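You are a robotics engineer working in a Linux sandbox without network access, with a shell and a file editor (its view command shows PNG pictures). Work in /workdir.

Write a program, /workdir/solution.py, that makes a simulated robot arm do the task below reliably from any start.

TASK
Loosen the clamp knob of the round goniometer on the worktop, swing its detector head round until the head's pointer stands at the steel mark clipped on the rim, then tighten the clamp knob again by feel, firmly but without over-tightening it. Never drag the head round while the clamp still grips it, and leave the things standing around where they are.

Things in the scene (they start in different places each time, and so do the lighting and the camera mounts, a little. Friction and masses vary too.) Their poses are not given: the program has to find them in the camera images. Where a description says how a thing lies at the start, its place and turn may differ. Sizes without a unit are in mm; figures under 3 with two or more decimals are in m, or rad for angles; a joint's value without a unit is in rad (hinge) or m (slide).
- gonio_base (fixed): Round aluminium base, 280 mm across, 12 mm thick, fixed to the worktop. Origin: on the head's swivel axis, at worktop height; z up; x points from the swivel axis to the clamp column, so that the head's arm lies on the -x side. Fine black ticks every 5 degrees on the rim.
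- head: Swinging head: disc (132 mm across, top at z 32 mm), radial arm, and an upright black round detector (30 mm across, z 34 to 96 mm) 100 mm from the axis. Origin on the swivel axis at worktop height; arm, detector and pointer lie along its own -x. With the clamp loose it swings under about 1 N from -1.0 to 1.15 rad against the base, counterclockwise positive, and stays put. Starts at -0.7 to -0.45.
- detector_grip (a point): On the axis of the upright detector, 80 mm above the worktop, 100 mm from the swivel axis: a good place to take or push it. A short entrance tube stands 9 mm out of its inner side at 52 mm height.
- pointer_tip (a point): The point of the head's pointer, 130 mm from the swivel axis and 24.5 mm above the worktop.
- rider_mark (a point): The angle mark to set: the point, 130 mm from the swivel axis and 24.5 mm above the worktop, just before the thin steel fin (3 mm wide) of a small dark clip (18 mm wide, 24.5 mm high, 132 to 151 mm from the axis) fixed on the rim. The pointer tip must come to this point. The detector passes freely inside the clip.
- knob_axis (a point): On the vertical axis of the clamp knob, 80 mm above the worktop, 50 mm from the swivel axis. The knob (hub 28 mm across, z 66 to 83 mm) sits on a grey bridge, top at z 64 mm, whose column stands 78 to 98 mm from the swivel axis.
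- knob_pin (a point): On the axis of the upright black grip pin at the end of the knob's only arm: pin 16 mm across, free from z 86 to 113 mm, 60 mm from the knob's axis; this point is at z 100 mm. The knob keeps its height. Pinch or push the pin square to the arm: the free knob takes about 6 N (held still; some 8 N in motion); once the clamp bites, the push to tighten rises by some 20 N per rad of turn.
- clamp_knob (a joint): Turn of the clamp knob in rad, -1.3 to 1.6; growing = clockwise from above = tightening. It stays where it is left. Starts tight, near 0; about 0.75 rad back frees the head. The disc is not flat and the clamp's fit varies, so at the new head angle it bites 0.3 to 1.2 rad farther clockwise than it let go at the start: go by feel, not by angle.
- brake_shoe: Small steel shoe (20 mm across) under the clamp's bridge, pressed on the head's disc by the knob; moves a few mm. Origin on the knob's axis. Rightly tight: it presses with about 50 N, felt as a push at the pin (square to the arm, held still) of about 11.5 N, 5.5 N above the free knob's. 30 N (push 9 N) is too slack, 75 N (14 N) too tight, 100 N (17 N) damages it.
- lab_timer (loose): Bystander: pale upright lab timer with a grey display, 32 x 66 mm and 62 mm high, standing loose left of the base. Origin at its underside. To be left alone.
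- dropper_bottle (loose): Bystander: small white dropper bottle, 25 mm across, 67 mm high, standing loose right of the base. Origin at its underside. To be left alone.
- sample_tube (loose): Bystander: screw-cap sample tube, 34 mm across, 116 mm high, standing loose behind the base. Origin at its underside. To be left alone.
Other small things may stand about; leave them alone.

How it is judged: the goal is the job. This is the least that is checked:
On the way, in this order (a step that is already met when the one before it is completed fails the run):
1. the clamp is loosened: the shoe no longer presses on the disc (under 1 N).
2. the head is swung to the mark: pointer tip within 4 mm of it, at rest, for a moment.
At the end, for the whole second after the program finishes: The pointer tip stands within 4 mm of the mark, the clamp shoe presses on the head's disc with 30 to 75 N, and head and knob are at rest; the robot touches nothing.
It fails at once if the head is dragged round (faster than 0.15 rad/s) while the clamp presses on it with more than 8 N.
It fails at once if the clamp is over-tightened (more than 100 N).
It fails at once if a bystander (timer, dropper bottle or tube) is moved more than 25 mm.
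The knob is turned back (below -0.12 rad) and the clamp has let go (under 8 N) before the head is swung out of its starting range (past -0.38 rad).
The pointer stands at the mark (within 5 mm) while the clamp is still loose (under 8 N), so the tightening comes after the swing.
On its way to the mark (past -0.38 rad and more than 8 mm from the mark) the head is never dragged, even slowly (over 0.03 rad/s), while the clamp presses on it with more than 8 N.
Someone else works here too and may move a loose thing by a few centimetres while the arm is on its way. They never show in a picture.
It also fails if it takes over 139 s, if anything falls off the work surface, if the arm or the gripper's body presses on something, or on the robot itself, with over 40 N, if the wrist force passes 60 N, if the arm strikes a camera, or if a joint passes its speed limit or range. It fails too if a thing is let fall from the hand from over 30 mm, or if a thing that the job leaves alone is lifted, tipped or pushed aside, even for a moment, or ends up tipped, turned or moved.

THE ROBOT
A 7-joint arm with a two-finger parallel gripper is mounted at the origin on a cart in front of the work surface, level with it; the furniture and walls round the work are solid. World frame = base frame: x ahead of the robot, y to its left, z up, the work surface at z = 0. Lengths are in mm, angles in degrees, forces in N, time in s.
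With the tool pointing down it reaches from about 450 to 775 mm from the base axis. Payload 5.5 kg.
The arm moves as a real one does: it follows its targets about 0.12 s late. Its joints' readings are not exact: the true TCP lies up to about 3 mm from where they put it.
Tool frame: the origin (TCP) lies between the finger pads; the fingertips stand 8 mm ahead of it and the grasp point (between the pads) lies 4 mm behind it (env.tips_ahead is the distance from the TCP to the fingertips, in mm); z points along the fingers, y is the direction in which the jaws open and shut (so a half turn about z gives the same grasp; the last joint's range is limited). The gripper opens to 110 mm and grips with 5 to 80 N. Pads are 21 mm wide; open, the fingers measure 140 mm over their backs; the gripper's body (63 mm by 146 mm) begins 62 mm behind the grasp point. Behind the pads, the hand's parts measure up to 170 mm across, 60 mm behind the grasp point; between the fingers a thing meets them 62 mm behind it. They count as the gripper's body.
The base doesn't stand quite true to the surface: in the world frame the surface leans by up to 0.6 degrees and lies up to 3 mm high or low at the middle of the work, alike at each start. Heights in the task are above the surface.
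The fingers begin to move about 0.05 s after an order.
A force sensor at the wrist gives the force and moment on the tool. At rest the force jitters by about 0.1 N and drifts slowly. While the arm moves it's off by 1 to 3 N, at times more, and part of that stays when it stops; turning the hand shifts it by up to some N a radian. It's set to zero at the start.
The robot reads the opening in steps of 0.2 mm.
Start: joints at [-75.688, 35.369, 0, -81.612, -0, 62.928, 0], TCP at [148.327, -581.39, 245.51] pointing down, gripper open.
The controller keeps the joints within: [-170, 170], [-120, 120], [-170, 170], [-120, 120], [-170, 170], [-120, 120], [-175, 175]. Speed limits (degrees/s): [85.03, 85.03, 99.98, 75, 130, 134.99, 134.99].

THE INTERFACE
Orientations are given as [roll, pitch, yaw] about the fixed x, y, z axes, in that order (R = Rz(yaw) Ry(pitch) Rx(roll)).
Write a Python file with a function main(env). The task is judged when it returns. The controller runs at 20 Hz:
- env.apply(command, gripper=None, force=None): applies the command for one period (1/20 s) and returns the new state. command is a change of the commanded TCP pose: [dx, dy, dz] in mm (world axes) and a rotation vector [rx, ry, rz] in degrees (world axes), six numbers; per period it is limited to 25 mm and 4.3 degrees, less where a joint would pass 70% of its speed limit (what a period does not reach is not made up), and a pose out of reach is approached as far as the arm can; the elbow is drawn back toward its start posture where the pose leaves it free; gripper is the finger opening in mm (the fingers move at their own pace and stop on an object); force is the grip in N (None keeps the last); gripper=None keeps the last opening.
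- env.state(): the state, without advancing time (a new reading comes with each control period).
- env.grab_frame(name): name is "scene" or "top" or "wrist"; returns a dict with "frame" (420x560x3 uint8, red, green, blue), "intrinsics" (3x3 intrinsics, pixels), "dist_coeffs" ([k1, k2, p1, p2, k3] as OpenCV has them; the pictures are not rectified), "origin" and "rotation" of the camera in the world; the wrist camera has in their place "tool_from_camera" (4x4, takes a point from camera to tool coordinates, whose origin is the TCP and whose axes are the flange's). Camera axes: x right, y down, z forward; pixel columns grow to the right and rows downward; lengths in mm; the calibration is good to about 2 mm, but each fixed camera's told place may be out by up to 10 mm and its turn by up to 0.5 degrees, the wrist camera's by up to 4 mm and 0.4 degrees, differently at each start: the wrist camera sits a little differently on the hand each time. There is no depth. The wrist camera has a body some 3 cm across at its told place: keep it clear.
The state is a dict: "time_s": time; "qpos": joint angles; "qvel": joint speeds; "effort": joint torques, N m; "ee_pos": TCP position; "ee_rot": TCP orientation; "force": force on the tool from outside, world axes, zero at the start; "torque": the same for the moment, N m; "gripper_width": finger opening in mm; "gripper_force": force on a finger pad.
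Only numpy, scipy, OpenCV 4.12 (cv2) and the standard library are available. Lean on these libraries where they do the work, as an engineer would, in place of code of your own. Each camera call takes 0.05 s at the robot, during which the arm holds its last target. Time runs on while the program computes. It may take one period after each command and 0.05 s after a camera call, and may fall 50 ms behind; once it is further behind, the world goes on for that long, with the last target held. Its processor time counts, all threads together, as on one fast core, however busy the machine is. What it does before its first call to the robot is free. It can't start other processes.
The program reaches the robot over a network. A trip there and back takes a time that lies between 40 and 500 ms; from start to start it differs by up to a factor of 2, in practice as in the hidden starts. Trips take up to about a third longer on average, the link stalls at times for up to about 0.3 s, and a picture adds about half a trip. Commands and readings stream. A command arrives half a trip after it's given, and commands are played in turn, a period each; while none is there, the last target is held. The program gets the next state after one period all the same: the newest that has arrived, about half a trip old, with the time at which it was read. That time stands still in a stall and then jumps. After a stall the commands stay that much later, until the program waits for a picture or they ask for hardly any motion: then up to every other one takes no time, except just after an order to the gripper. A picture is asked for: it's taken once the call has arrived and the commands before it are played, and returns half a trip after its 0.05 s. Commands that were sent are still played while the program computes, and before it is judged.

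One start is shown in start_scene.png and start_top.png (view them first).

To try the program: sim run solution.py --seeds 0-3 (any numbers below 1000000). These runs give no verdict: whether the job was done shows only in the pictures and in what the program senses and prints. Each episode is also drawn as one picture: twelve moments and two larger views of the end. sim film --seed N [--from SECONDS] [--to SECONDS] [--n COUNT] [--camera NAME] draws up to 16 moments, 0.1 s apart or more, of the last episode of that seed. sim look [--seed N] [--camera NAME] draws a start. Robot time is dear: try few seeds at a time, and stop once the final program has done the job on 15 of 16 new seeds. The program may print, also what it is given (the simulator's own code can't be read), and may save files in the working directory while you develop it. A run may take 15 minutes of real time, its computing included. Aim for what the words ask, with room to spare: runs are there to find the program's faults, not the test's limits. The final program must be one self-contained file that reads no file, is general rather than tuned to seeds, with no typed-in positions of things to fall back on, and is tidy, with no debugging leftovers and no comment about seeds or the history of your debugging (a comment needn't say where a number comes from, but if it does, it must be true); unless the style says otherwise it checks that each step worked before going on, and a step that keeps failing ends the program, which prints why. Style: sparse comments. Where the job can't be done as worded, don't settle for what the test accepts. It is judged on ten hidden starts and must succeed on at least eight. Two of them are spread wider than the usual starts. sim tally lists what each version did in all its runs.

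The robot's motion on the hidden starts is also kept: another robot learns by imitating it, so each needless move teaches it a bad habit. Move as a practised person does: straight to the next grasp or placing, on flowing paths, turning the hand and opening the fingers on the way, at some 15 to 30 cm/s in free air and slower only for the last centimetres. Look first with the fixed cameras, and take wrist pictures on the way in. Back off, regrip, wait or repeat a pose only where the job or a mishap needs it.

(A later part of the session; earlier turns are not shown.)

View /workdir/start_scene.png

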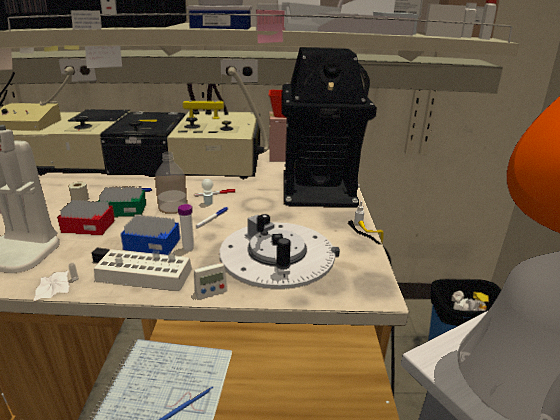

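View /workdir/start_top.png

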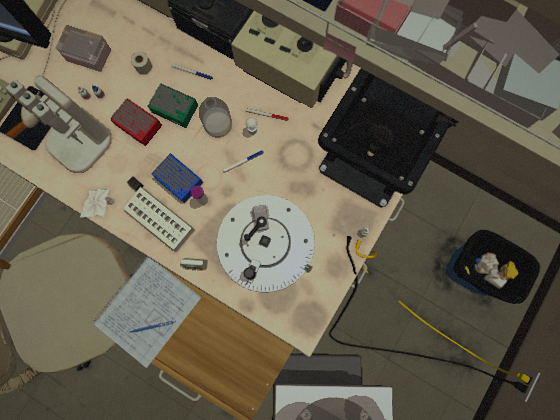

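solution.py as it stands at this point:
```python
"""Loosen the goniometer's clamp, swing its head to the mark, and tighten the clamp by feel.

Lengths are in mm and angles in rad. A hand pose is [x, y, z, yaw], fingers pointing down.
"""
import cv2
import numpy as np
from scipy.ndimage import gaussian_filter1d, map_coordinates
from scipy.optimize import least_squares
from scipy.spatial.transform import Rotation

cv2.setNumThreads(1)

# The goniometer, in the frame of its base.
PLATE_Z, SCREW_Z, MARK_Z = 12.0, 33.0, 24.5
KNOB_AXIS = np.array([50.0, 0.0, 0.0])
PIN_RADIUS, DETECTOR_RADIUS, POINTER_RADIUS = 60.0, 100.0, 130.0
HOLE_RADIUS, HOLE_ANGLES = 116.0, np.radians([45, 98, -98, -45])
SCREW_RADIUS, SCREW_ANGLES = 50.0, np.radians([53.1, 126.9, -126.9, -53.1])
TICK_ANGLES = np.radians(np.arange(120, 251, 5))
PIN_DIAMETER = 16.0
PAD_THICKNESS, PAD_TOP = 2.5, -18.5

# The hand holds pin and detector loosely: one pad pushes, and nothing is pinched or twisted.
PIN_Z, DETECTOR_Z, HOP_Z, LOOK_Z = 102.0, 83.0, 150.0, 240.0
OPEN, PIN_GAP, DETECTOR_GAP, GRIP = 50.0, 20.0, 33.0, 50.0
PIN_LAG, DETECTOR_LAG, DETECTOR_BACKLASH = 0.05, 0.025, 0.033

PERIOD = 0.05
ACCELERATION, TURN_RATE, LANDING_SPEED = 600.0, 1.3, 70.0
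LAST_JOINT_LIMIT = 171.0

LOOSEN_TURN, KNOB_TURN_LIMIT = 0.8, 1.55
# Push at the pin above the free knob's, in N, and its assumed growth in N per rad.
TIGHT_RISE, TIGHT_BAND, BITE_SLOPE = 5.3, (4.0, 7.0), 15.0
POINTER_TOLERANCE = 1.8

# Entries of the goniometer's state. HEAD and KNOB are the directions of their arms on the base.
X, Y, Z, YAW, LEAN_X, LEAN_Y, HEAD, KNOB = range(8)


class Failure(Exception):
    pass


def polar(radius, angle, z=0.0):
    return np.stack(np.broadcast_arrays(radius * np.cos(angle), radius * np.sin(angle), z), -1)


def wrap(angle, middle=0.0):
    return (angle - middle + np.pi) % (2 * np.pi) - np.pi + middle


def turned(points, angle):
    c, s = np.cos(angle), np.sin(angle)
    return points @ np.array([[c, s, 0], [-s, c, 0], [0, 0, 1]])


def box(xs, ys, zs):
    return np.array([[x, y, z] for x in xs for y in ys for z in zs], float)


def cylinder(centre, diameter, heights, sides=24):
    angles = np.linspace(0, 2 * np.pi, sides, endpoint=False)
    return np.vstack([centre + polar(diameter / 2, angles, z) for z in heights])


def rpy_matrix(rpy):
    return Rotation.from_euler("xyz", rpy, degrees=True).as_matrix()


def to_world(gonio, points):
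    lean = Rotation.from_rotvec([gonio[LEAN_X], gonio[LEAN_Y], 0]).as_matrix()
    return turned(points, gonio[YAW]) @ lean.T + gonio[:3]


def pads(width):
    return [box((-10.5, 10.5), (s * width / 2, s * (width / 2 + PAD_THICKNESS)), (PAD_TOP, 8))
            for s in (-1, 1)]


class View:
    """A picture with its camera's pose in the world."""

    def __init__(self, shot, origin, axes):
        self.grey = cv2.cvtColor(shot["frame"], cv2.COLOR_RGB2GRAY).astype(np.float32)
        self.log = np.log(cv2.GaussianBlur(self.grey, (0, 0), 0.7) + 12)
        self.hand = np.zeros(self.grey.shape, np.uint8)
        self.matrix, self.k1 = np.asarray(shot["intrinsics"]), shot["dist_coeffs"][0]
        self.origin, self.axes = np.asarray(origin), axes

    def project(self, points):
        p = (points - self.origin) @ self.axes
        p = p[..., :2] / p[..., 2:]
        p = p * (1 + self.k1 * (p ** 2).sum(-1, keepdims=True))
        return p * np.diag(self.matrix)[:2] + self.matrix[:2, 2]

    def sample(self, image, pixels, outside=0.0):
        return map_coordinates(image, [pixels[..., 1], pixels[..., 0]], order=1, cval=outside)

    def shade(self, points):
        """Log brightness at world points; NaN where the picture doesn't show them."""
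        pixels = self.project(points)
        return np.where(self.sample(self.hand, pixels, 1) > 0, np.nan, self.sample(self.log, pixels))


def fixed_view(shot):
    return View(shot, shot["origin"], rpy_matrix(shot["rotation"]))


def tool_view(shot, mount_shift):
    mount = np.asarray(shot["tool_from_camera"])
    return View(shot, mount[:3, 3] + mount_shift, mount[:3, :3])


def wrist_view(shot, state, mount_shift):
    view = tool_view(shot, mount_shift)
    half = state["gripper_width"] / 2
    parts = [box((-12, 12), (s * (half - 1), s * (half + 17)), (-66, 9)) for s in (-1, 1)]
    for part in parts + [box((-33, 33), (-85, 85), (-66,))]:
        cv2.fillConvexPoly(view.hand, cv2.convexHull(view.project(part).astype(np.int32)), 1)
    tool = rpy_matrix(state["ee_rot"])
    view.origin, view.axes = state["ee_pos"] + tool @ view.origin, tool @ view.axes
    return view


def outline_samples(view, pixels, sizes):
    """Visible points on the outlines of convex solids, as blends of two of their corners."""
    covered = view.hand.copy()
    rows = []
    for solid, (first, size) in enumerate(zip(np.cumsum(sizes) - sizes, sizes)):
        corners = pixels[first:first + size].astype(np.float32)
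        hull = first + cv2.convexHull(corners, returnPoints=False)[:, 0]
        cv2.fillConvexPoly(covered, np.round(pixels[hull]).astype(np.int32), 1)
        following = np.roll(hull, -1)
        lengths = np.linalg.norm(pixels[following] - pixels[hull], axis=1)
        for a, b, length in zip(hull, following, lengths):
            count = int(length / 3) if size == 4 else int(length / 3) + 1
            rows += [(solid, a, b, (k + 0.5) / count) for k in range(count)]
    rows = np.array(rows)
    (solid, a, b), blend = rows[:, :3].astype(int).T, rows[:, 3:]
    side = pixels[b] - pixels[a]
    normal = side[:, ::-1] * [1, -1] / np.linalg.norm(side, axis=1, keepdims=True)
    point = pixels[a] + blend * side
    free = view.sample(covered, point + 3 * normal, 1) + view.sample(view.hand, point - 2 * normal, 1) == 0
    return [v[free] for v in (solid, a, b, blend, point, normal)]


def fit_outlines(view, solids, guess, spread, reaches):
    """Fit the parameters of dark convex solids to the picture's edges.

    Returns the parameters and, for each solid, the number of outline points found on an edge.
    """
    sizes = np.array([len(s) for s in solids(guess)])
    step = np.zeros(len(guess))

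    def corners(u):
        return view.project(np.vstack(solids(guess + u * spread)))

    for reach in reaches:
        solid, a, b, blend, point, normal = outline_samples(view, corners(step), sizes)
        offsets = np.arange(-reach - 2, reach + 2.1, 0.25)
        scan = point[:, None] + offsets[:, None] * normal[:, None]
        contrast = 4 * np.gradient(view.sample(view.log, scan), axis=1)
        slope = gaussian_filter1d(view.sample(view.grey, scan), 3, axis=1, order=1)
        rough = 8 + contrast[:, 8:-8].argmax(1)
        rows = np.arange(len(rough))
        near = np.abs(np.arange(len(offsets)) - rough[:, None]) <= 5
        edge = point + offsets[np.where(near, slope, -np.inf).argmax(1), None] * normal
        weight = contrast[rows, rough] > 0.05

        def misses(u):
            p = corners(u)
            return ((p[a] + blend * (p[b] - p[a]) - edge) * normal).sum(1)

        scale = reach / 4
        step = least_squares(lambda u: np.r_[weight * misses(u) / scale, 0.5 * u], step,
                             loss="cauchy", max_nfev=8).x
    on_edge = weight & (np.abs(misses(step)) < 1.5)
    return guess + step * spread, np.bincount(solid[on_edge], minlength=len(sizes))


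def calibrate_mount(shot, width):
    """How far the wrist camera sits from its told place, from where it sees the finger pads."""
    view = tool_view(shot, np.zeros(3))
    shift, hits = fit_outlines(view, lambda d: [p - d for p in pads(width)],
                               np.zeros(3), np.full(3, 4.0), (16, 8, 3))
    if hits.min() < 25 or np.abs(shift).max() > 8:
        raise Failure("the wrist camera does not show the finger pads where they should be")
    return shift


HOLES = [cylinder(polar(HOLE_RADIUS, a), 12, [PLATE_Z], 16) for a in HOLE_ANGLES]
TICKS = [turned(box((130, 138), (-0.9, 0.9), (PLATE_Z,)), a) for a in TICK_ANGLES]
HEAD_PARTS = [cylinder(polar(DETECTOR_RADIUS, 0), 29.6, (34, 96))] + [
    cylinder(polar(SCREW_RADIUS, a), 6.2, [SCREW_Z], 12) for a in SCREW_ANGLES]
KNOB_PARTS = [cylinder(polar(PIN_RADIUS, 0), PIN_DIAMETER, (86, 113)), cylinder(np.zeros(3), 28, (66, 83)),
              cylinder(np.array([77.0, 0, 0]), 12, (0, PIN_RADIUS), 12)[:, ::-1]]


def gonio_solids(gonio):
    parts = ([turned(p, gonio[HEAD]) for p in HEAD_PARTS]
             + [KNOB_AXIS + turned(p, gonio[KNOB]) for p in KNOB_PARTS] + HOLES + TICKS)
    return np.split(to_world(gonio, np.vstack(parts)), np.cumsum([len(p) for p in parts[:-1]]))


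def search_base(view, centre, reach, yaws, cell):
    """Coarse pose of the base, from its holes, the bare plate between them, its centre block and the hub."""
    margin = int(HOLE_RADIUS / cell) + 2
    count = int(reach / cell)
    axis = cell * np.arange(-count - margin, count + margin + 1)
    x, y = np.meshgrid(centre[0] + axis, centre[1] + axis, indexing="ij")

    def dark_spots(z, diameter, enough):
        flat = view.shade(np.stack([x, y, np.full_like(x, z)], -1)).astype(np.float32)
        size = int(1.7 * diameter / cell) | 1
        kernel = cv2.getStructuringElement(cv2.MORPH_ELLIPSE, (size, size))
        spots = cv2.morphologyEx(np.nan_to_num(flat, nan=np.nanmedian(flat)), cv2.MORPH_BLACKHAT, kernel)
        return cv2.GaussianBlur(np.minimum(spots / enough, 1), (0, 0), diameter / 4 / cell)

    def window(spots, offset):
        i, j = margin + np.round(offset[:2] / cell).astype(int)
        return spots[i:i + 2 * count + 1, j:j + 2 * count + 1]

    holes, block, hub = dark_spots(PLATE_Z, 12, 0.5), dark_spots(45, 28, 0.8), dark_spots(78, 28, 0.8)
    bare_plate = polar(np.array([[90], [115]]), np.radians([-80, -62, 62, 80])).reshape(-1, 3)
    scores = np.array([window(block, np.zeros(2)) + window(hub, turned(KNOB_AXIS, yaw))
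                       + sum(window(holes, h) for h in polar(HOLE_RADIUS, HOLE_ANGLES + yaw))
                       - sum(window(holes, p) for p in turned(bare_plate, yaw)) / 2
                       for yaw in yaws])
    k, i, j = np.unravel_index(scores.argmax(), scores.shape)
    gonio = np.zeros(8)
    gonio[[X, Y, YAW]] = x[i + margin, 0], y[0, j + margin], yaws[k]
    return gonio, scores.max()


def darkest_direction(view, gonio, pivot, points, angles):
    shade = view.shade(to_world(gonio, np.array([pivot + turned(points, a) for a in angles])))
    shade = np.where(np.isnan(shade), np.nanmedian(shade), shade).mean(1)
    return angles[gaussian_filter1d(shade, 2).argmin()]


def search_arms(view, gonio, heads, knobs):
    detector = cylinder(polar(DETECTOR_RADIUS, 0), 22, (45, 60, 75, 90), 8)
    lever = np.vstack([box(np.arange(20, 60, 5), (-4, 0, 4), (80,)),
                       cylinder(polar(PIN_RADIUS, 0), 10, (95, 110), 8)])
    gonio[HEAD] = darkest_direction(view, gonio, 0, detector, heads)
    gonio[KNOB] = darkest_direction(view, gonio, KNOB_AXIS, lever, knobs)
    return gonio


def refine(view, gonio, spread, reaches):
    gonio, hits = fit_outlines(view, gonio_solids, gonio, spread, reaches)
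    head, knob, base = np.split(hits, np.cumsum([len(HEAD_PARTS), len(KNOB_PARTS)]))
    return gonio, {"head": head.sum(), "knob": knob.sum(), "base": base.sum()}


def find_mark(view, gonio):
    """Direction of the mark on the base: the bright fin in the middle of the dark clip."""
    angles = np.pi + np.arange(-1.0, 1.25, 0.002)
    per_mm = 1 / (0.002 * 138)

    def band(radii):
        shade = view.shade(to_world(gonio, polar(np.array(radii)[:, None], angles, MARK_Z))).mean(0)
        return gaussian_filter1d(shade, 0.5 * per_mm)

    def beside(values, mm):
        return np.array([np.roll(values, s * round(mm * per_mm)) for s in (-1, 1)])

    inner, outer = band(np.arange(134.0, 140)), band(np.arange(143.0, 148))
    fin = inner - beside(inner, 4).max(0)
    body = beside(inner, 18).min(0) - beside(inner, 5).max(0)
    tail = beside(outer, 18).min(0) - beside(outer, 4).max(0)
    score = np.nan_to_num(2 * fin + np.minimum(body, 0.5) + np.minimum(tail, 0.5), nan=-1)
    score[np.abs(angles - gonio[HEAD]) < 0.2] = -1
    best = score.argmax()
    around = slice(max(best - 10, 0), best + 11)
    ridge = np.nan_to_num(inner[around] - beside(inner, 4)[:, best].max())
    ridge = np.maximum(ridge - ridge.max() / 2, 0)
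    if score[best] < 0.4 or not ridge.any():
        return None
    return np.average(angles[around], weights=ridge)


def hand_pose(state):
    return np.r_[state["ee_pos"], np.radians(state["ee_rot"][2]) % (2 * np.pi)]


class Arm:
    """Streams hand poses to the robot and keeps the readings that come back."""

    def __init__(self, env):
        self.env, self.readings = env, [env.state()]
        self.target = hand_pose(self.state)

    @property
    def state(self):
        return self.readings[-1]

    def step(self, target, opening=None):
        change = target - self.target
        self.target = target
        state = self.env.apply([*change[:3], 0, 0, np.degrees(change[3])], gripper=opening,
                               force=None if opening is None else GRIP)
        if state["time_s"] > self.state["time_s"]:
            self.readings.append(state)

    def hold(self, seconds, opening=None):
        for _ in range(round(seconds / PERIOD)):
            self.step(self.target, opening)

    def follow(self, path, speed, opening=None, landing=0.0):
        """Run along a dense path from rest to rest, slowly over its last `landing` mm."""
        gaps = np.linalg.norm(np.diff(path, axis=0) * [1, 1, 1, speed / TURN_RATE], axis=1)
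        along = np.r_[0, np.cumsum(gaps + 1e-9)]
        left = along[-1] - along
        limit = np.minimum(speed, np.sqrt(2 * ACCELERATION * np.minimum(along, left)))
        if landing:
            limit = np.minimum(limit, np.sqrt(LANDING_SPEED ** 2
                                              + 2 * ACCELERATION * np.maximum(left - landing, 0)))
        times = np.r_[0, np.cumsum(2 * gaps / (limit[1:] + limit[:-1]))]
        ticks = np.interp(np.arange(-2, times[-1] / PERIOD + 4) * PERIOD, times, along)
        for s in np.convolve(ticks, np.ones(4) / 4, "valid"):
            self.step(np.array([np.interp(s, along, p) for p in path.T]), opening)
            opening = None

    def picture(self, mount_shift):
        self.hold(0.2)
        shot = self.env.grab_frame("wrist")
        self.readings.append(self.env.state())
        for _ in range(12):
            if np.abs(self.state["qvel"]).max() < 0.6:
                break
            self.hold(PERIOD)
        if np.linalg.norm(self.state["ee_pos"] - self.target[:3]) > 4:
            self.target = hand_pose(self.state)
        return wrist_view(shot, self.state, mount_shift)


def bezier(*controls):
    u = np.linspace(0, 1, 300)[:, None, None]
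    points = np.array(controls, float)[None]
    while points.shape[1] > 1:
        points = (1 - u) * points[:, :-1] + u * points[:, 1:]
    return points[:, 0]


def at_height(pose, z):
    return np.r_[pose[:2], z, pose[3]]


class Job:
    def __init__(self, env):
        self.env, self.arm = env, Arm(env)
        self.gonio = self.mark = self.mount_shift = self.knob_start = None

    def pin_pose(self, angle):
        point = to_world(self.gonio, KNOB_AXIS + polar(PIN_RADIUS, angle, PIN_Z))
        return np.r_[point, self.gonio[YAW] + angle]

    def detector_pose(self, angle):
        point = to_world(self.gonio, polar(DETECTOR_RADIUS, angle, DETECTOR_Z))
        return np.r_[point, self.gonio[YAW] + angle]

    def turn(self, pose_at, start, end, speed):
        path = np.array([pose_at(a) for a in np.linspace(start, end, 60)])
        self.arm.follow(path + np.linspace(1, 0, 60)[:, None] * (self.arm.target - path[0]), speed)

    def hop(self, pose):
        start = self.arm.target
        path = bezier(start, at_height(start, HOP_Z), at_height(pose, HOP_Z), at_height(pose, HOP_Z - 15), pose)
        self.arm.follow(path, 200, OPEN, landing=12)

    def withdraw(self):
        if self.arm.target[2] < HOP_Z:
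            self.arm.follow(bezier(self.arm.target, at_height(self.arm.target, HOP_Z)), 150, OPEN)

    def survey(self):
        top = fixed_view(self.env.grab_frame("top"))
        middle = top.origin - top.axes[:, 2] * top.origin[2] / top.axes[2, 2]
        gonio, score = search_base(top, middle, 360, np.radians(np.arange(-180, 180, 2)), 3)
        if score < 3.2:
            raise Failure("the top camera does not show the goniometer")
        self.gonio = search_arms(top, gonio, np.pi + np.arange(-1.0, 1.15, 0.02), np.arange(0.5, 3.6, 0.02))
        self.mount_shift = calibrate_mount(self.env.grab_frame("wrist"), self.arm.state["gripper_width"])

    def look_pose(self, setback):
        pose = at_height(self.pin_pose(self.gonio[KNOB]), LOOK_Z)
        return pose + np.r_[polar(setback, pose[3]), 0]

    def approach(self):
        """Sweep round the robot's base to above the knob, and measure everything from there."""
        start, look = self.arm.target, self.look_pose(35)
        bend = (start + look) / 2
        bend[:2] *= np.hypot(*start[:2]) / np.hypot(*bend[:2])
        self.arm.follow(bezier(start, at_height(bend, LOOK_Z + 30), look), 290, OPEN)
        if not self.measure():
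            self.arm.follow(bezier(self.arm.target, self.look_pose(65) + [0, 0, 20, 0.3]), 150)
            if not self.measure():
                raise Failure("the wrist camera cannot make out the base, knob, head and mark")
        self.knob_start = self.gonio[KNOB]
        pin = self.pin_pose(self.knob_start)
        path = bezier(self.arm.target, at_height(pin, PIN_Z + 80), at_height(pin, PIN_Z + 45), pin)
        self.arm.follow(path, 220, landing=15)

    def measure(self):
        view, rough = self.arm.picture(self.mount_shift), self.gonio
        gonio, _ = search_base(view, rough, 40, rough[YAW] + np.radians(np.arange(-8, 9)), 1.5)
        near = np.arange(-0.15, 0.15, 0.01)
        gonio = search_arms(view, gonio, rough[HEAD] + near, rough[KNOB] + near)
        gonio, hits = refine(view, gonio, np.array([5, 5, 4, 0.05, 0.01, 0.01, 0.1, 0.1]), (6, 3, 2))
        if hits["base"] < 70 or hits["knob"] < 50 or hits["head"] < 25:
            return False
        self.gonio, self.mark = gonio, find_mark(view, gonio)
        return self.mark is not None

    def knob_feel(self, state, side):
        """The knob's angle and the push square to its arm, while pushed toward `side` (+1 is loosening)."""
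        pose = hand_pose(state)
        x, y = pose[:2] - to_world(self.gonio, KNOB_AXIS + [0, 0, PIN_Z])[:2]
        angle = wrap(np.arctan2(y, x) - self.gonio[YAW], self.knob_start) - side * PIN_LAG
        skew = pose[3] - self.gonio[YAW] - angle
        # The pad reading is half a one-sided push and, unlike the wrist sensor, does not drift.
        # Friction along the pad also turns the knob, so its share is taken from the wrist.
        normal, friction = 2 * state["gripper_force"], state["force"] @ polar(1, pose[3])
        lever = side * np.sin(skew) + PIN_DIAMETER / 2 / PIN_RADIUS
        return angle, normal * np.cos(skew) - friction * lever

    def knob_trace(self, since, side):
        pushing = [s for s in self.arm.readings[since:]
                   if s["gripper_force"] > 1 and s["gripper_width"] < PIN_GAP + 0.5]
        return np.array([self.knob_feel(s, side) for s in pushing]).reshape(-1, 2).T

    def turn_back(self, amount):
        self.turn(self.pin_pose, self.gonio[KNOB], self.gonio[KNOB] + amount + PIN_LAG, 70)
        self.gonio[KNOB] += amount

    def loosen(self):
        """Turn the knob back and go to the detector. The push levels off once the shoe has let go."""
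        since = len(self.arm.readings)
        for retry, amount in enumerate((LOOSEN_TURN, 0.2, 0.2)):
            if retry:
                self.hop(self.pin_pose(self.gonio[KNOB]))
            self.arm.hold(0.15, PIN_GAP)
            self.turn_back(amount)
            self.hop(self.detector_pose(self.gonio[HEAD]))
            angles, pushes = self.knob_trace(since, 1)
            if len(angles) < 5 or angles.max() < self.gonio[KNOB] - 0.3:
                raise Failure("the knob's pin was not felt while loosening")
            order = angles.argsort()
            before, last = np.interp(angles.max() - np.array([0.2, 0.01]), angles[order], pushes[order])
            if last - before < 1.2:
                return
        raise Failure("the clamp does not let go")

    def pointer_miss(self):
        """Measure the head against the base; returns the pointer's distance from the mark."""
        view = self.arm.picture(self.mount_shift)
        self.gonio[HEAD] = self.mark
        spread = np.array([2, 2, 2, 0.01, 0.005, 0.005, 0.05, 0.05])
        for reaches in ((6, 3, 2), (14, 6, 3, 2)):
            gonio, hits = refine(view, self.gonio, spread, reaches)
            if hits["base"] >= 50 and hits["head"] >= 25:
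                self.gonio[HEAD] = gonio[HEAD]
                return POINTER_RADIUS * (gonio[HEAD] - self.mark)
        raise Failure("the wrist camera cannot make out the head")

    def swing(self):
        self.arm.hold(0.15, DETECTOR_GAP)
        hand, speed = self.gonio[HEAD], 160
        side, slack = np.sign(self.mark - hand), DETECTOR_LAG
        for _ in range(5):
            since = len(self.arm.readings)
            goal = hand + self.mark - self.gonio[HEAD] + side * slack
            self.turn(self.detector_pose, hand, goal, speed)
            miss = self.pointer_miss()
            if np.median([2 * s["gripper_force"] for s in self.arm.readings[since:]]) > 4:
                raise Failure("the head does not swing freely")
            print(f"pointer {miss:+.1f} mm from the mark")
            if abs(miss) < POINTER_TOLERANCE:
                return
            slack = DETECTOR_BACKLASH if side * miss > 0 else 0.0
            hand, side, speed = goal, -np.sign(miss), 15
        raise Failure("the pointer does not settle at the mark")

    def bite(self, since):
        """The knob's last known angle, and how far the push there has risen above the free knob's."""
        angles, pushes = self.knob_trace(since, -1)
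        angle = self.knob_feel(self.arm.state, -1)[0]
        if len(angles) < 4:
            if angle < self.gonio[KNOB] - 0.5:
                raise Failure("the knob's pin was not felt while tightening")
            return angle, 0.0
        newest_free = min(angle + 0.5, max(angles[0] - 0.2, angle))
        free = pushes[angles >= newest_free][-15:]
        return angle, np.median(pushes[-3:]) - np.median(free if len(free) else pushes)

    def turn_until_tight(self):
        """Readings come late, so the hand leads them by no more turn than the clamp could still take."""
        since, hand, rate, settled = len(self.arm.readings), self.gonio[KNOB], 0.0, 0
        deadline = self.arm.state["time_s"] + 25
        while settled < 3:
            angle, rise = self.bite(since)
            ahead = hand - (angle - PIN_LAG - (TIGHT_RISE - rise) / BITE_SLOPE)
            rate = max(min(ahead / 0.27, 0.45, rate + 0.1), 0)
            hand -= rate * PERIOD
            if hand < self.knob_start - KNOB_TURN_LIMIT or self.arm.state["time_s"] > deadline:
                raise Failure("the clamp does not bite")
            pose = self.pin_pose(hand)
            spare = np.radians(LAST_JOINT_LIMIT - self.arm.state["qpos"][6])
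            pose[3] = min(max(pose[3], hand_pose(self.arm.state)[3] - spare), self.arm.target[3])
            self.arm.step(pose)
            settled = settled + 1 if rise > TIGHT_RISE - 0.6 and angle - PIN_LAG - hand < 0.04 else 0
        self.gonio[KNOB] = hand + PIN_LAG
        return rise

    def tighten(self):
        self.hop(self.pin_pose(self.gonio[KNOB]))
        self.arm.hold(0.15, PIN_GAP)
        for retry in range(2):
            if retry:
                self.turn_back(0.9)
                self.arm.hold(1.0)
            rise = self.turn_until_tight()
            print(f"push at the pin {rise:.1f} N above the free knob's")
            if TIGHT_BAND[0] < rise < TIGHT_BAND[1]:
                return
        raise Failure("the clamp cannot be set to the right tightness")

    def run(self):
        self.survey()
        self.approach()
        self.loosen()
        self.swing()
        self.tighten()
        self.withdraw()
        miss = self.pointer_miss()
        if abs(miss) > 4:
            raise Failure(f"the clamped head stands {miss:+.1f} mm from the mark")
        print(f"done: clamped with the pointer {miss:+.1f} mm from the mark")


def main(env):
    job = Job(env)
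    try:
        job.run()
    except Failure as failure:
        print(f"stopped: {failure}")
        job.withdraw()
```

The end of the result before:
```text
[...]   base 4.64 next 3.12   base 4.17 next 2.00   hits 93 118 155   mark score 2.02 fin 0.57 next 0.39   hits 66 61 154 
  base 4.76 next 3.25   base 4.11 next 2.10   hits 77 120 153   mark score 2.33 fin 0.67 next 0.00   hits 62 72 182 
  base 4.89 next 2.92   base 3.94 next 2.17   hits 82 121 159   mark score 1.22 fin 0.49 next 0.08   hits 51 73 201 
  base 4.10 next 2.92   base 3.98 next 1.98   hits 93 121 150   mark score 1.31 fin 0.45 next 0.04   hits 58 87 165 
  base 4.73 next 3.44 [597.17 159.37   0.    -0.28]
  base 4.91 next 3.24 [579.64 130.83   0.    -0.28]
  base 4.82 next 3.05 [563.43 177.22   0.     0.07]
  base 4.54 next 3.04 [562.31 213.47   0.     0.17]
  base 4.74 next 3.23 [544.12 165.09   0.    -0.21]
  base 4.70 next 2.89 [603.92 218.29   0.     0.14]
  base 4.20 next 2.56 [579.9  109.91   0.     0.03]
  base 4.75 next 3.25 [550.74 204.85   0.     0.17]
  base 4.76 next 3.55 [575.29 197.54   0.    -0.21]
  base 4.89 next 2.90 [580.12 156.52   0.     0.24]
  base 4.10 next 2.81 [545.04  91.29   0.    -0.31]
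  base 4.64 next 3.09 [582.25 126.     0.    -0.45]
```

```bash
cd /workdir; sed -i 's/if score < 3.2:/if score < 3.5:/' solution.py; sed -n '1,45p;225,500p' solution.py; sim run solution.py --seeds 100-107 | grep -v drawn
```

```text
"""Loosen the goniometer's clamp, swing its head to the mark, and tighten the clamp by feel.

Lengths are in mm and angles in rad. A hand pose is [x, y, z, yaw], fingers pointing down.
"""
import cv2
import numpy as np
from scipy.ndimage import gaussian_filter1d, map_coordinates
from scipy.optimize import least_squares
from scipy.spatial.transform import Rotation

cv2.setNumThreads(1)

# The goniometer, in the frame of its base.
PLATE_Z, SCREW_Z, MARK_Z = 12.0, 33.0, 24.5
KNOB_AXIS = np.array([50.0, 0.0, 0.0])
PIN_RADIUS, DETECTOR_RADIUS, POINTER_RADIUS = 60.0, 100.0, 130.0
HOLE_RADIUS, HOLE_ANGLES = 116.0, np.radians([45, 98, -98, -45])
SCREW_RADIUS, SCREW_ANGLES = 50.0, np.radians([53.1, 126.9, -126.9, -53.1])
TICK_ANGLES = np.radians(np.arange(120, 251, 5))
PIN_DIAMETER = 16.0
PAD_THICKNESS, PAD_TOP = 2.5, -18.5

# The hand holds pin and detector loosely: one pad pushes, and nothing is pinched or twisted.
PIN_Z, DETECTOR_Z, HOP_Z, LOOK_Z = 102.0, 83.0, 150.0, 240.0
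OPEN, PIN_GAP, DETECTOR_GAP, GRIP = 50.0, 20.0, 33.0, 50.0
PIN_LAG, DETECTOR_LAG, DETECTOR_BACKLASH = 0.05, 0.025, 0.033

PERIOD = 0.05
ACCELERATION, TURN_RATE, LANDING_SPEED = 600.0, 1.3, 70.0
LAST_JOINT_LIMIT = 171.0

LOOSEN_TURN, KNOB_TURN_LIMIT = 0.8, 1.55
# Push at the pin above the free knob's, in N, and its assumed growth in N per rad.
TIGHT_RISE, TIGHT_BAND, BITE_SLOPE = 5.3, (4.0, 7.0), 15.0
POINTER_TOLERANCE = 1.8

# Entries of the goniometer's state. HEAD and KNOB are the directions of their arms on the base.
X, Y, Z, YAW, LEAN_X, LEAN_Y, HEAD, KNOB = range(8)


class Failure(Exception):
    pass


def polar(radius, angle, z=0.0):
    bare_plate = polar(np.array([[90], [115]]), np.radians([-80, -62, 62, 80])).reshape(-1, 3)
    scores = np.array([window(block, np.zeros(2)) + window(hub, turned(KNOB_AXIS, yaw))
                       + sum(window(holes, h) for h in polar(HOLE_RADIUS, HOLE_ANGLES + yaw))
                       - sum(window(holes, p) for p in turned(bare_plate, yaw)) / 2
                       for yaw in yaws])
    k, i, j = np.unravel_index(scores.argmax(), scores.shape)
    gonio = np.zeros(8)
    gonio[[X, Y, YAW]] = x[i + margin, 0], y[0, j + margin], yaws[k]
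    return gonio, scores.max()


def darkest_direction(view, gonio, pivot, points, angles):
    shade = view.shade(to_world(gonio, np.array([pivot + turned(points, a) for a in angles])))
    shade = np.where(np.isnan(shade), np.nanmedian(shade), shade).mean(1)
    return angles[gaussian_filter1d(shade, 2).argmin()]


def search_arms(view, gonio, heads, knobs):
    detector = cylinder(polar(DETECTOR_RADIUS, 0), 22, (45, 60, 75, 90), 8)
    lever = np.vstack([box(np.arange(20, 60, 5), (-4, 0, 4), (80,)),
                       cylinder(polar(PIN_RADIUS, 0), 10, (95, 110), 8)])
    gonio[HEAD] = darkest_direction(view, gonio, 0, detector, heads)
    gonio[KNOB] = darkest_direction(view, gonio, KNOB_AXIS, lever, knobs)
    return gonio


def refine(view, gonio, spread, reaches):
    gonio, hits = fit_outlines(view, gonio_solids, gonio, spread, reaches)
    head, knob, base = np.split(hits, np.cumsum([len(HEAD_PARTS), len(KNOB_PARTS)]))
    return gonio, {"head": head.sum(), "knob": knob.sum(), "base": base.sum()}


def find_mark(view, gonio):
    """Direction of the mark on the base: the bright fin in the middle of the dark clip."""
    angles = np.pi + np.arange(-1.0, 1.25, 0.002)
    per_mm = 1 / (0.002 * 138)

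    def band(radii):
        shade = view.shade(to_world(gonio, polar(np.array(radii)[:, None], angles, MARK_Z))).mean(0)
        return gaussian_filter1d(shade, 0.5 * per_mm)

    def beside(values, mm):
        return np.array([np.roll(values, s * round(mm * per_mm)) for s in (-1, 1)])

    inner, outer = band(np.arange(134.0, 140)), band(np.arange(143.0, 148))
    fin = inner - beside(inner, 4).max(0)
    body = beside(inner, 18).min(0) - beside(inner, 5).max(0)
    tail = beside(outer, 18).min(0) - beside(outer, 4).max(0)
    score = np.nan_to_num(2 * fin + np.minimum(body, 0.5) + np.minimum(tail, 0.5), nan=-1)
    score[np.abs(angles - gonio[HEAD]) < 0.2] = -1
    best = score.argmax()
    around = slice(max(best - 10, 0), best + 11)
    ridge = np.nan_to_num(inner[around] - beside(inner, 4)[:, best].max())
    ridge = np.maximum(ridge - ridge.max() / 2, 0)
    if score[best] < 0.4 or not ridge.any():
        return None
    return np.average(angles[around], weights=ridge)


def hand_pose(state):
    return np.r_[state["ee_pos"], np.radians(state["ee_rot"][2]) % (2 * np.pi)]


class Arm:
    """Streams hand poses to the robot and keeps the readings that come back."""

    def __init__(self, env):
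        self.env, self.readings = env, [env.state()]
        self.target = hand_pose(self.state)

    @property
    def state(self):
        return self.readings[-1]

    def step(self, target, opening=None):
        change = target - self.target
        self.target = target
        state = self.env.apply([*change[:3], 0, 0, np.degrees(change[3])], gripper=opening,
                               force=None if opening is None else GRIP)
        if state["time_s"] > self.state["time_s"]:
            self.readings.append(state)

    def hold(self, seconds, opening=None):
        for _ in range(round(seconds / PERIOD)):
            self.step(self.target, opening)

    def follow(self, path, speed, opening=None, landing=0.0):
        """Run along a dense path from rest to rest, slowly over its last `landing` mm."""
        gaps = np.linalg.norm(np.diff(path, axis=0) * [1, 1, 1, speed / TURN_RATE], axis=1)
        along = np.r_[0, np.cumsum(gaps + 1e-9)]
        left = along[-1] - along
        limit = np.minimum(speed, np.sqrt(2 * ACCELERATION * np.minimum(along, left)))
        if landing:
            limit = np.minimum(limit, np.sqrt(LANDING_SPEED ** 2
                                              + 2 * ACCELERATION * np.maximum(left - landing, 0)))
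        times = np.r_[0, np.cumsum(2 * gaps / (limit[1:] + limit[:-1]))]
        ticks = np.interp(np.arange(-2, times[-1] / PERIOD + 4) * PERIOD, times, along)
        for s in np.convolve(ticks, np.ones(4) / 4, "valid"):
            self.step(np.array([np.interp(s, along, p) for p in path.T]), opening)
            opening = None

    def picture(self, mount_shift):
        self.hold(0.2)
        shot = self.env.grab_frame("wrist")
        self.readings.append(self.env.state())
        for _ in range(12):
            if np.abs(self.state["qvel"]).max() < 0.6:
                break
            self.hold(PERIOD)
        if np.linalg.norm(self.state["ee_pos"] - self.target[:3]) > 4:
            self.target = hand_pose(self.state)
        return wrist_view(shot, self.state, mount_shift)


def bezier(*controls):
    u = np.linspace(0, 1, 300)[:, None, None]
    points = np.array(controls, float)[None]
    while points.shape[1] > 1:
        points = (1 - u) * points[:, :-1] + u * points[:, 1:]
    return points[:, 0]


def at_height(pose, z):
    return np.r_[pose[:2], z, pose[3]]


class Job:
    def __init__(self, env):
        self.env, self.arm = env, Arm(env)
        self.gonio = self.mark = self.mount_shift = self.knob_start = None

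    def pin_pose(self, angle):
        point = to_world(self.gonio, KNOB_AXIS + polar(PIN_RADIUS, angle, PIN_Z))
        return np.r_[point, self.gonio[YAW] + angle]

    def detector_pose(self, angle):
        point = to_world(self.gonio, polar(DETECTOR_RADIUS, angle, DETECTOR_Z))
        return np.r_[point, self.gonio[YAW] + angle]

    def turn(self, pose_at, start, end, speed):
        path = np.array([pose_at(a) for a in np.linspace(start, end, 60)])
        self.arm.follow(path + np.linspace(1, 0, 60)[:, None] * (self.arm.target - path[0]), speed)

    def hop(self, pose):
        start = self.arm.target
        path = bezier(start, at_height(start, HOP_Z), at_height(pose, HOP_Z), at_height(pose, HOP_Z - 15), pose)
        self.arm.follow(path, 200, OPEN, landing=12)

    def withdraw(self):
        if self.arm.target[2] < HOP_Z:
            self.arm.follow(bezier(self.arm.target, at_height(self.arm.target, HOP_Z)), 150, OPEN)

    def survey(self):
        top = fixed_view(self.env.grab_frame("top"))
        middle = top.origin - top.axes[:, 2] * top.origin[2] / top.axes[2, 2]
        gonio, score = search_base(top, middle, 360, np.radians(np.arange(-180, 180, 2)), 3)
        if score < 3.5:
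            raise Failure("the top camera does not show the goniometer")
        self.gonio = search_arms(top, gonio, np.pi + np.arange(-1.0, 1.15, 0.02), np.arange(0.5, 3.6, 0.02))
        self.mount_shift = calibrate_mount(self.env.grab_frame("wrist"), self.arm.state["gripper_width"])

    def look_pose(self, setback):
        pose = at_height(self.pin_pose(self.gonio[KNOB]), LOOK_Z)
        return pose + np.r_[polar(setback, pose[3]), 0]

    def approach(self):
        """Sweep round the robot's base to above the knob, and measure everything from there."""
        start, look = self.arm.target, self.look_pose(35)
        bend = (start + look) / 2
        bend[:2] *= np.hypot(*start[:2]) / np.hypot(*bend[:2])
        self.arm.follow(bezier(start, at_height(bend, LOOK_Z + 30), look), 290, OPEN)
        if not self.measure():
            self.arm.follow(bezier(self.arm.target, self.look_pose(65) + [0, 0, 20, 0.3]), 150)
            if not self.measure():
                raise Failure("the wrist camera cannot make out the base, knob, head and mark")
        self.knob_start = self.gonio[KNOB]
        pin = self.pin_pose(self.knob_start)
        path = bezier(self.arm.target, at_height(pin, PIN_Z + 80), at_height(pin, PIN_Z + 45), pin)
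        self.arm.follow(path, 220, landing=15)

    def measure(self):
        view, rough = self.arm.picture(self.mount_shift), self.gonio
        gonio, _ = search_base(view, rough, 40, rough[YAW] + np.radians(np.arange(-8, 9)), 1.5)
        near = np.arange(-0.15, 0.15, 0.01)
        gonio = search_arms(view, gonio, rough[HEAD] + near, rough[KNOB] + near)
        gonio, hits = refine(view, gonio, np.array([5, 5, 4, 0.05, 0.01, 0.01, 0.1, 0.1]), (6, 3, 2))
        if hits["base"] < 70 or hits["knob"] < 50 or hits["head"] < 25:
            return False
        self.gonio, self.mark = gonio, find_mark(view, gonio)
        return self.mark is not None

    def knob_feel(self, state, side):
        """The knob's angle and the push square to its arm, while pushed toward `side` (+1 is loosening)."""
        pose = hand_pose(state)
        x, y = pose[:2] - to_world(self.gonio, KNOB_AXIS + [0, 0, PIN_Z])[:2]
        angle = wrap(np.arctan2(y, x) - self.gonio[YAW], self.knob_start) - side * PIN_LAG
        skew = pose[3] - self.gonio[YAW] - angle
        # The pad reading is half a one-sided push and, unlike the wrist sensor, does not drift.
        # Friction along the pad also turns the knob, so its share is taken from the wrist.
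        normal, friction = 2 * state["gripper_force"], state["force"] @ polar(1, pose[3])
        lever = side * np.sin(skew) + PIN_DIAMETER / 2 / PIN_RADIUS
        return angle, normal * np.cos(skew) - friction * lever

    def knob_trace(self, since, side):
        pushing = [s for s in self.arm.readings[since:]
                   if s["gripper_force"] > 1 and s["gripper_width"] < PIN_GAP + 0.5]
        return np.array([self.knob_feel(s, side) for s in pushing]).reshape(-1, 2).T

    def turn_back(self, amount):
        self.turn(self.pin_pose, self.gonio[KNOB], self.gonio[KNOB] + amount + PIN_LAG, 70)
        self.gonio[KNOB] += amount

    def loosen(self):
        """Turn the knob back and go to the detector. The push levels off once the shoe has let go."""
        since = len(self.arm.readings)
        for retry, amount in enumerate((LOOSEN_TURN, 0.2, 0.2)):
            if retry:
                self.hop(self.pin_pose(self.gonio[KNOB]))
            self.arm.hold(0.15, PIN_GAP)
            self.turn_back(amount)
            self.hop(self.detector_pose(self.gonio[HEAD]))
            angles, pushes = self.knob_trace(since, 1)
            if len(angles) < 5 or angles.max() < self.gonio[KNOB] - 0.3:
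                raise Failure("the knob's pin was not felt while loosening")
            order = angles.argsort()
            before, last = np.interp(angles.max() - np.array([0.2, 0.01]), angles[order], pushes[order])
            if last - before < 1.2:
                return
        raise Failure("the clamp does not let go")

    def pointer_miss(self):
        """Measure the head against the base; returns the pointer's distance from the mark."""
        view = self.arm.picture(self.mount_shift)
        self.gonio[HEAD] = self.mark
        spread = np.array([2, 2, 2, 0.01, 0.005, 0.005, 0.05, 0.05])
        for reaches in ((6, 3, 2), (14, 6, 3, 2)):
            gonio, hits = refine(view, self.gonio, spread, reaches)
            if hits["base"] >= 50 and hits["head"] >= 25:
                self.gonio[HEAD] = gonio[HEAD]
                return POINTER_RADIUS * (gonio[HEAD] - self.mark)
        raise Failure("the wrist camera cannot make out the head")

    def swing(self):
        self.arm.hold(0.15, DETECTOR_GAP)
        hand, speed = self.gonio[HEAD], 160
        side, slack = np.sign(self.mark - hand), DETECTOR_LAG
        for _ in range(5):
            since = len(self.arm.readings)
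            goal = hand + self.mark - self.gonio[HEAD] + side * slack
            self.turn(self.detector_pose, hand, goal, speed)
            miss = self.pointer_miss()
            if np.median([2 * s["gripper_force"] for s in self.arm.readings[since:]]) > 4:
                raise Failure("the head does not swing freely")
            print(f"pointer {miss:+.1f} mm from the mark")
            if abs(miss) < POINTER_TOLERANCE:
                return
            slack = DETECTOR_BACKLASH if side * miss > 0 else 0.0
            hand, side, speed = goal, -np.sign(miss), 15
        raise Failure("the pointer does not settle at the mark")

    def bite(self, since):
        """The knob's last known angle, and how far the push there has risen above the free knob's."""
        angles, pushes = self.knob_trace(since, -1)
        angle = self.knob_feel(self.arm.state, -1)[0]
        if len(angles) < 4:
            if angle < self.gonio[KNOB] - 0.5:
                raise Failure("the knob's pin was not felt while tightening")
            return angle, 0.0
        newest_free = min(angle + 0.5, max(angles[0] - 0.2, angle))
        free = pushes[angles >= newest_free][-15:]
        return angle, np.median(pushes[-3:]) - np.median(free if len(free) else pushes)

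    def turn_until_tight(self):
        """Readings come late, so the hand leads them by no more turn than the clamp could still take."""
        since, hand, rate, settled = len(self.arm.readings), self.gonio[KNOB], 0.0, 0
        deadline = self.arm.state["time_s"] + 25
seed 100: ran (22.08 s, 0.23 s of it while the program computed)
  peaks (forces smoothed over 0.04 s; joint_speed as a share of its limit): {'wrist_N': 18.59, 'joint_speed': 0.41}
  printed:
    pointer +0.2 mm from the mark
    push at the pin 5.1 N above the free knob's
    done: clamped with the pointer -0.5 mm from the mark
seed 101: ran (24.52 s, 0.28 s of it while the program computed)
  peaks (forces smoothed over 0.04 s; joint_speed as a share of its limit): {'wrist_N': 17.68, 'joint_speed': 0.44}
  printed:
    pointer +1.7 mm from the mark
    push at the pin 5.1 N above the free knob's
    done: clamped with the pointer +0.4 mm from the mark
seed 102: ran (21.53 s, 0.33 s of it while the program computed)
  peaks (forces smoothed over 0.04 s; joint_speed as a share of its limit): {'wrist_N': 18.02, 'joint_speed': 0.43}
  printed:
    pointer +1.5 mm from the mark
    push at the pin 5.0 N above the free knob's
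    done: clamped with the pointer +0.8 mm from the mark
seed 103: ran (25.39 s, 0.33 s of it while the program computed)
  peaks (forces smoothed over 0.04 s; joint_speed as a share of its limit): {'wrist_N': 16.82, 'joint_speed': 0.44}
  printed:
    pointer -0.3 mm from the mark
    push at the pin 4.9 N above the free knob's
    done: clamped with the pointer -0.8 mm from the mark
seed 104: ran (24.02 s, 0.23 s of it while the program computed)
  peaks (forces smoothed over 0.04 s; joint_speed as a share of its limit): {'wrist_N': 15.32, 'joint_speed': 0.43}
  printed:
    pointer +1.2 mm from the mark
    push at the pin 5.0 N above the free knob's
    done: clamped with the pointer +0.4 mm from the mark
seed 105: ran (24.65 s, 0.3 s of it while the program computed)
  peaks (forces smoothed over 0.04 s; joint_speed as a share of its limit): {'wrist_N': 16.28, 'joint_speed': 0.45}
  printed:
    pointer +1.4 mm from the mark
    push at the pin 5.0 N above the free knob's
    done: clamped with the pointer -0.2 mm from the mark
seed 106: ran (22.57 s, 0.31 s of it while the program computed)
  peaks (forces smoothed over 0.04 s; joint_speed as a share of its limit): {'wrist_N': 16.01, 'joint_speed': 0.5}
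  printed:
    pointer -0.2 mm from the mark
    push at the pin 5.0 N above the free knob's
    done: clamped with the pointer -0.4 mm from the mark
seed 107: ran (21.47 s, 0.28 s of it while the program computed)
  peaks (forces smoothed over 0.04 s; joint_speed as a share of its limit): {'wrist_N': 15.51, 'joint_speed': 0.43}
  printed:
    pointer +1.3 mm from the mark
    push at the pin 5.0 N above the free knob's
    done: clamped with the pointer +1.1 mm from the mark
8 run
```

```bash
cd /workdir; sim run solution.py --seeds 108-115; sim tally
```

```text
seed 108: ran (24.14 s, 0.39 s of it while the program computed)
  peaks (forces smoothed over 0.04 s; joint_speed as a share of its limit): {'wrist_N': 17.58, 'joint_speed': 0.43}
  printed:
    pointer +0.2 mm from the mark
    push at the pin 4.9 N above the free knob's
    done: clamped with the pointer -0.4 mm from the mark
seed 109: ran (24.42 s, 0.26 s of it while the program computed)
  peaks (forces smoothed over 0.04 s; joint_speed as a share of its limit): {'wrist_N': 19.44, 'joint_speed': 0.43}
  printed:
    pointer +0.9 mm from the mark
    push at the pin 5.0 N above the free knob's
    done: clamped with the pointer -0.2 mm from the mark
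seed 110: ran (23.81 s, 0.38 s of it while the program computed)
  peaks (forces smoothed over 0.04 s; joint_speed as a share of its limit): {'wrist_N': 17.3, 'joint_speed': 0.43}
  printed:
    pointer +1.3 mm from the mark
    push at the pin 5.3 N above the free knob's
    done: clamped with the pointer +1.1 mm from the mark
seed 111: ran (28.08 s, 0.42 s of it while the program computed)
  peaks (forces smoothed over 0.04 s; joint_speed as a share of its limit): {'wrist_N': 15.47, 'joint_speed': 0.45}
  printed:
    pointer +2.7 mm from the mark
    pointer -0.2 mm from the mark
    push at the pin 5.0 N above the free knob's
    done: clamped with the pointer -1.6 mm from the mark
seed 112: ran (23.58 s, 0.26 s of it while the program computed)
  peaks (forces smoothed over 0.04 s; joint_speed as a share of its limit): {'wrist_N': 16.79, 'joint_speed': 0.44}
  printed:
    pointer +1.8 mm from the mark
    push at the pin 5.0 N above the free knob's
    done: clamped with the pointer -0.0 mm from the mark
seed 113: ran (23.24 s, 0.27 s of it while the program computed)
  peaks (forces smoothed over 0.04 s; joint_speed as a share of its limit): {'wrist_N': 18.85, 'joint_speed': 0.45}
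  printed:
    pointer +0.5 mm from the mark
    push at the pin 4.9 N above the free knob's
    done: clamped with the pointer -1.3 mm from the mark
seed 114: ran (22.87 s, 0.33 s of it while the program computed)
  peaks (forces smoothed over 0.04 s; joint_speed as a share of its limit): {'wrist_N': 15.18, 'joint_speed': 0.52}
  printed:
    pointer +1.1 mm from the mark
    push at the pin 5.0 N above the free knob's
    done: clamped with the pointer +1.0 mm from the mark
seed 115: ran (24.28 s, 0.23 s of it while the program computed)
  peaks (forces smoothed over 0.04 s; joint_speed as a share of its limit): {'wrist_N': 13.9, 'joint_speed': 0.46}
  printed:
    pointer +1.0 mm from the mark
    push at the pin 5.0 N above the free knob's
    done: clamped with the pointer +0.7 mm from the mark
seed 108 drawn, picture: /workdir/pics/film_45_108.png
seed 109 drawn, picture: /workdir/pics/film_45_109.png
seed 110 drawn, picture: /workdir/pics/film_45_110.png
seed 111 drawn, picture: /workdir/pics/film_45_111.png
seed 112 drawn, picture: /workdir/pics/film_45_112.png
seed 113 drawn, picture: /workdir/pics/film_45_113.png
seed 114 drawn, picture: /workdir/pics/film_45_114.png
seed 115 drawn, picture: /workdir/pics/film_45_115.png
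8 run
version 1, probe.py: 12 runs, on seeds 0-11; peak wrist force 0 N, highest fall 0 mm, largest shift of a thing to be left alone 0 mm
version 2, probe2.py: 2 runs, on seeds 0-1; peak wrist force 5 N, highest fall 0 mm, largest shift of a thing to be left alone 0 mm
version 3, x.py: 2 runs, on seeds 0-1; peak wrist force 25 N, highest fall 0 mm, largest shift of a thing to be left alone 0 mm
version 4, x.py: 3 runs, on seeds 0-2; peak wrist force 26 N, highest fall 0 mm, largest shift of a thing to be left alone 0 mm
version 5, x.py: 4 runs, on seeds 0-3; peak wrist force 18 N, highest fall 0 mm, largest shift of a thing to be left alone 0 mm
version 6, x.py: 1 runs, on seeds 1; peak wrist force 10 N, highest fall 0 mm, largest shift of a thing to be left alone 0 mm
version 7, x.py: 4 runs, on seeds 8-11; peak wrist force 20 N, highest fall 0 mm, largest shift of a thing to be left alone 0 mm
version 8, x.py: 1 runs, on seeds 1; peak wrist force 16 N, highest fall 0 mm, largest shift of a thing to be left alone 0 mm
version 9, solution.py as it stands: 16 runs, on seeds 100-115; peak wrist force 19 N, highest fall 0 mm, largest shift of a thing to be left alone 0 mm
```

View /workdir/pics/film_45_111.png

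```bash
cd /workdir; mkdir -p dev; mv clr.py exp.py geo.py motion.py p2.py p3.py plot.py probe*.py rect.py t[1-4].py v.py vision.py wrap.py x.py [abcstw].png d dev/; rm -rf __pycache__; ls; sed -n '497,600p' solution.py
```

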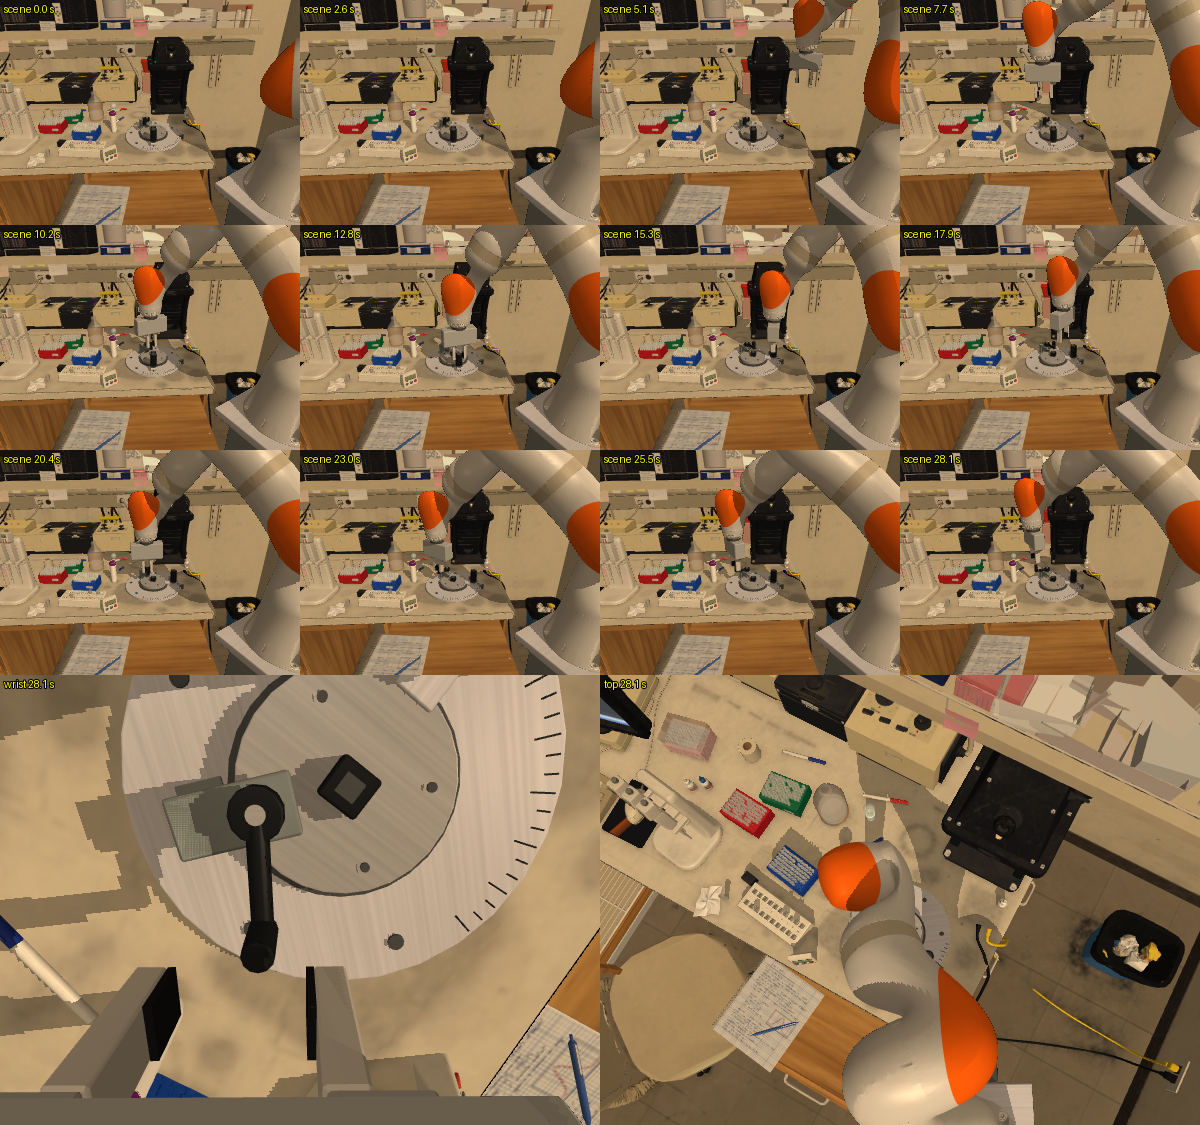

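```text
dev
pics
solution.py
start_scene.png
start_top.png
    def turn_until_tight(self):
        """Readings come late, so the hand leads them by no more turn than the clamp could still take."""
        since, hand, rate, settled = len(self.arm.readings), self.gonio[KNOB], 0.0, 0
        deadline = self.arm.state["time_s"] + 25
        while settled < 3:
            angle, rise = self.bite(since)
            ahead = hand - (angle - PIN_LAG - (TIGHT_RISE - rise) / BITE_SLOPE)
            rate = max(min(ahead / 0.27, 0.45, rate + 0.1), 0)
            hand -= rate * PERIOD
            if hand < self.knob_start - KNOB_TURN_LIMIT or self.arm.state["time_s"] > deadline:
                raise Failure("the clamp does not bite")
            pose = self.pin_pose(hand)
            spare = np.radians(LAST_JOINT_LIMIT - self.arm.state["qpos"][6])
            pose[3] = min(max(pose[3], hand_pose(self.arm.state)[3] - spare), self.arm.target[3])
            self.arm.step(pose)
            settled = settled + 1 if rise > TIGHT_RISE - 0.6 and angle - PIN_LAG - hand < 0.04 else 0
        self.gonio[KNOB] = hand + PIN_LAG
        return rise

    def tighten(self):
        self.hop(self.pin_pose(self.gonio[KNOB]))
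        self.arm.hold(0.15, PIN_GAP)
        for retry in range(2):
            if retry:
                self.turn_back(0.9)
                self.arm.hold(1.0)
            rise = self.turn_until_tight()
            print(f"push at the pin {rise:.1f} N above the free knob's")
            if TIGHT_BAND[0] < rise < TIGHT_BAND[1]:
                return
        raise Failure("the clamp cannot be set to the right tightness")

    def run(self):
        self.survey()
        self.approach()
        self.loosen()
        self.swing()
        self.tighten()
        self.withdraw()
        miss = self.pointer_miss()
        if abs(miss) > 4:
            raise Failure(f"the clamped head stands {miss:+.1f} mm from the mark")
        print(f"done: clamped with the pointer {miss:+.1f} mm from the mark")


def main(env):
    job = Job(env)
    try:
        job.run()
    except Failure as failure:
        print(f"stopped: {failure}")
        job.withdraw()
```

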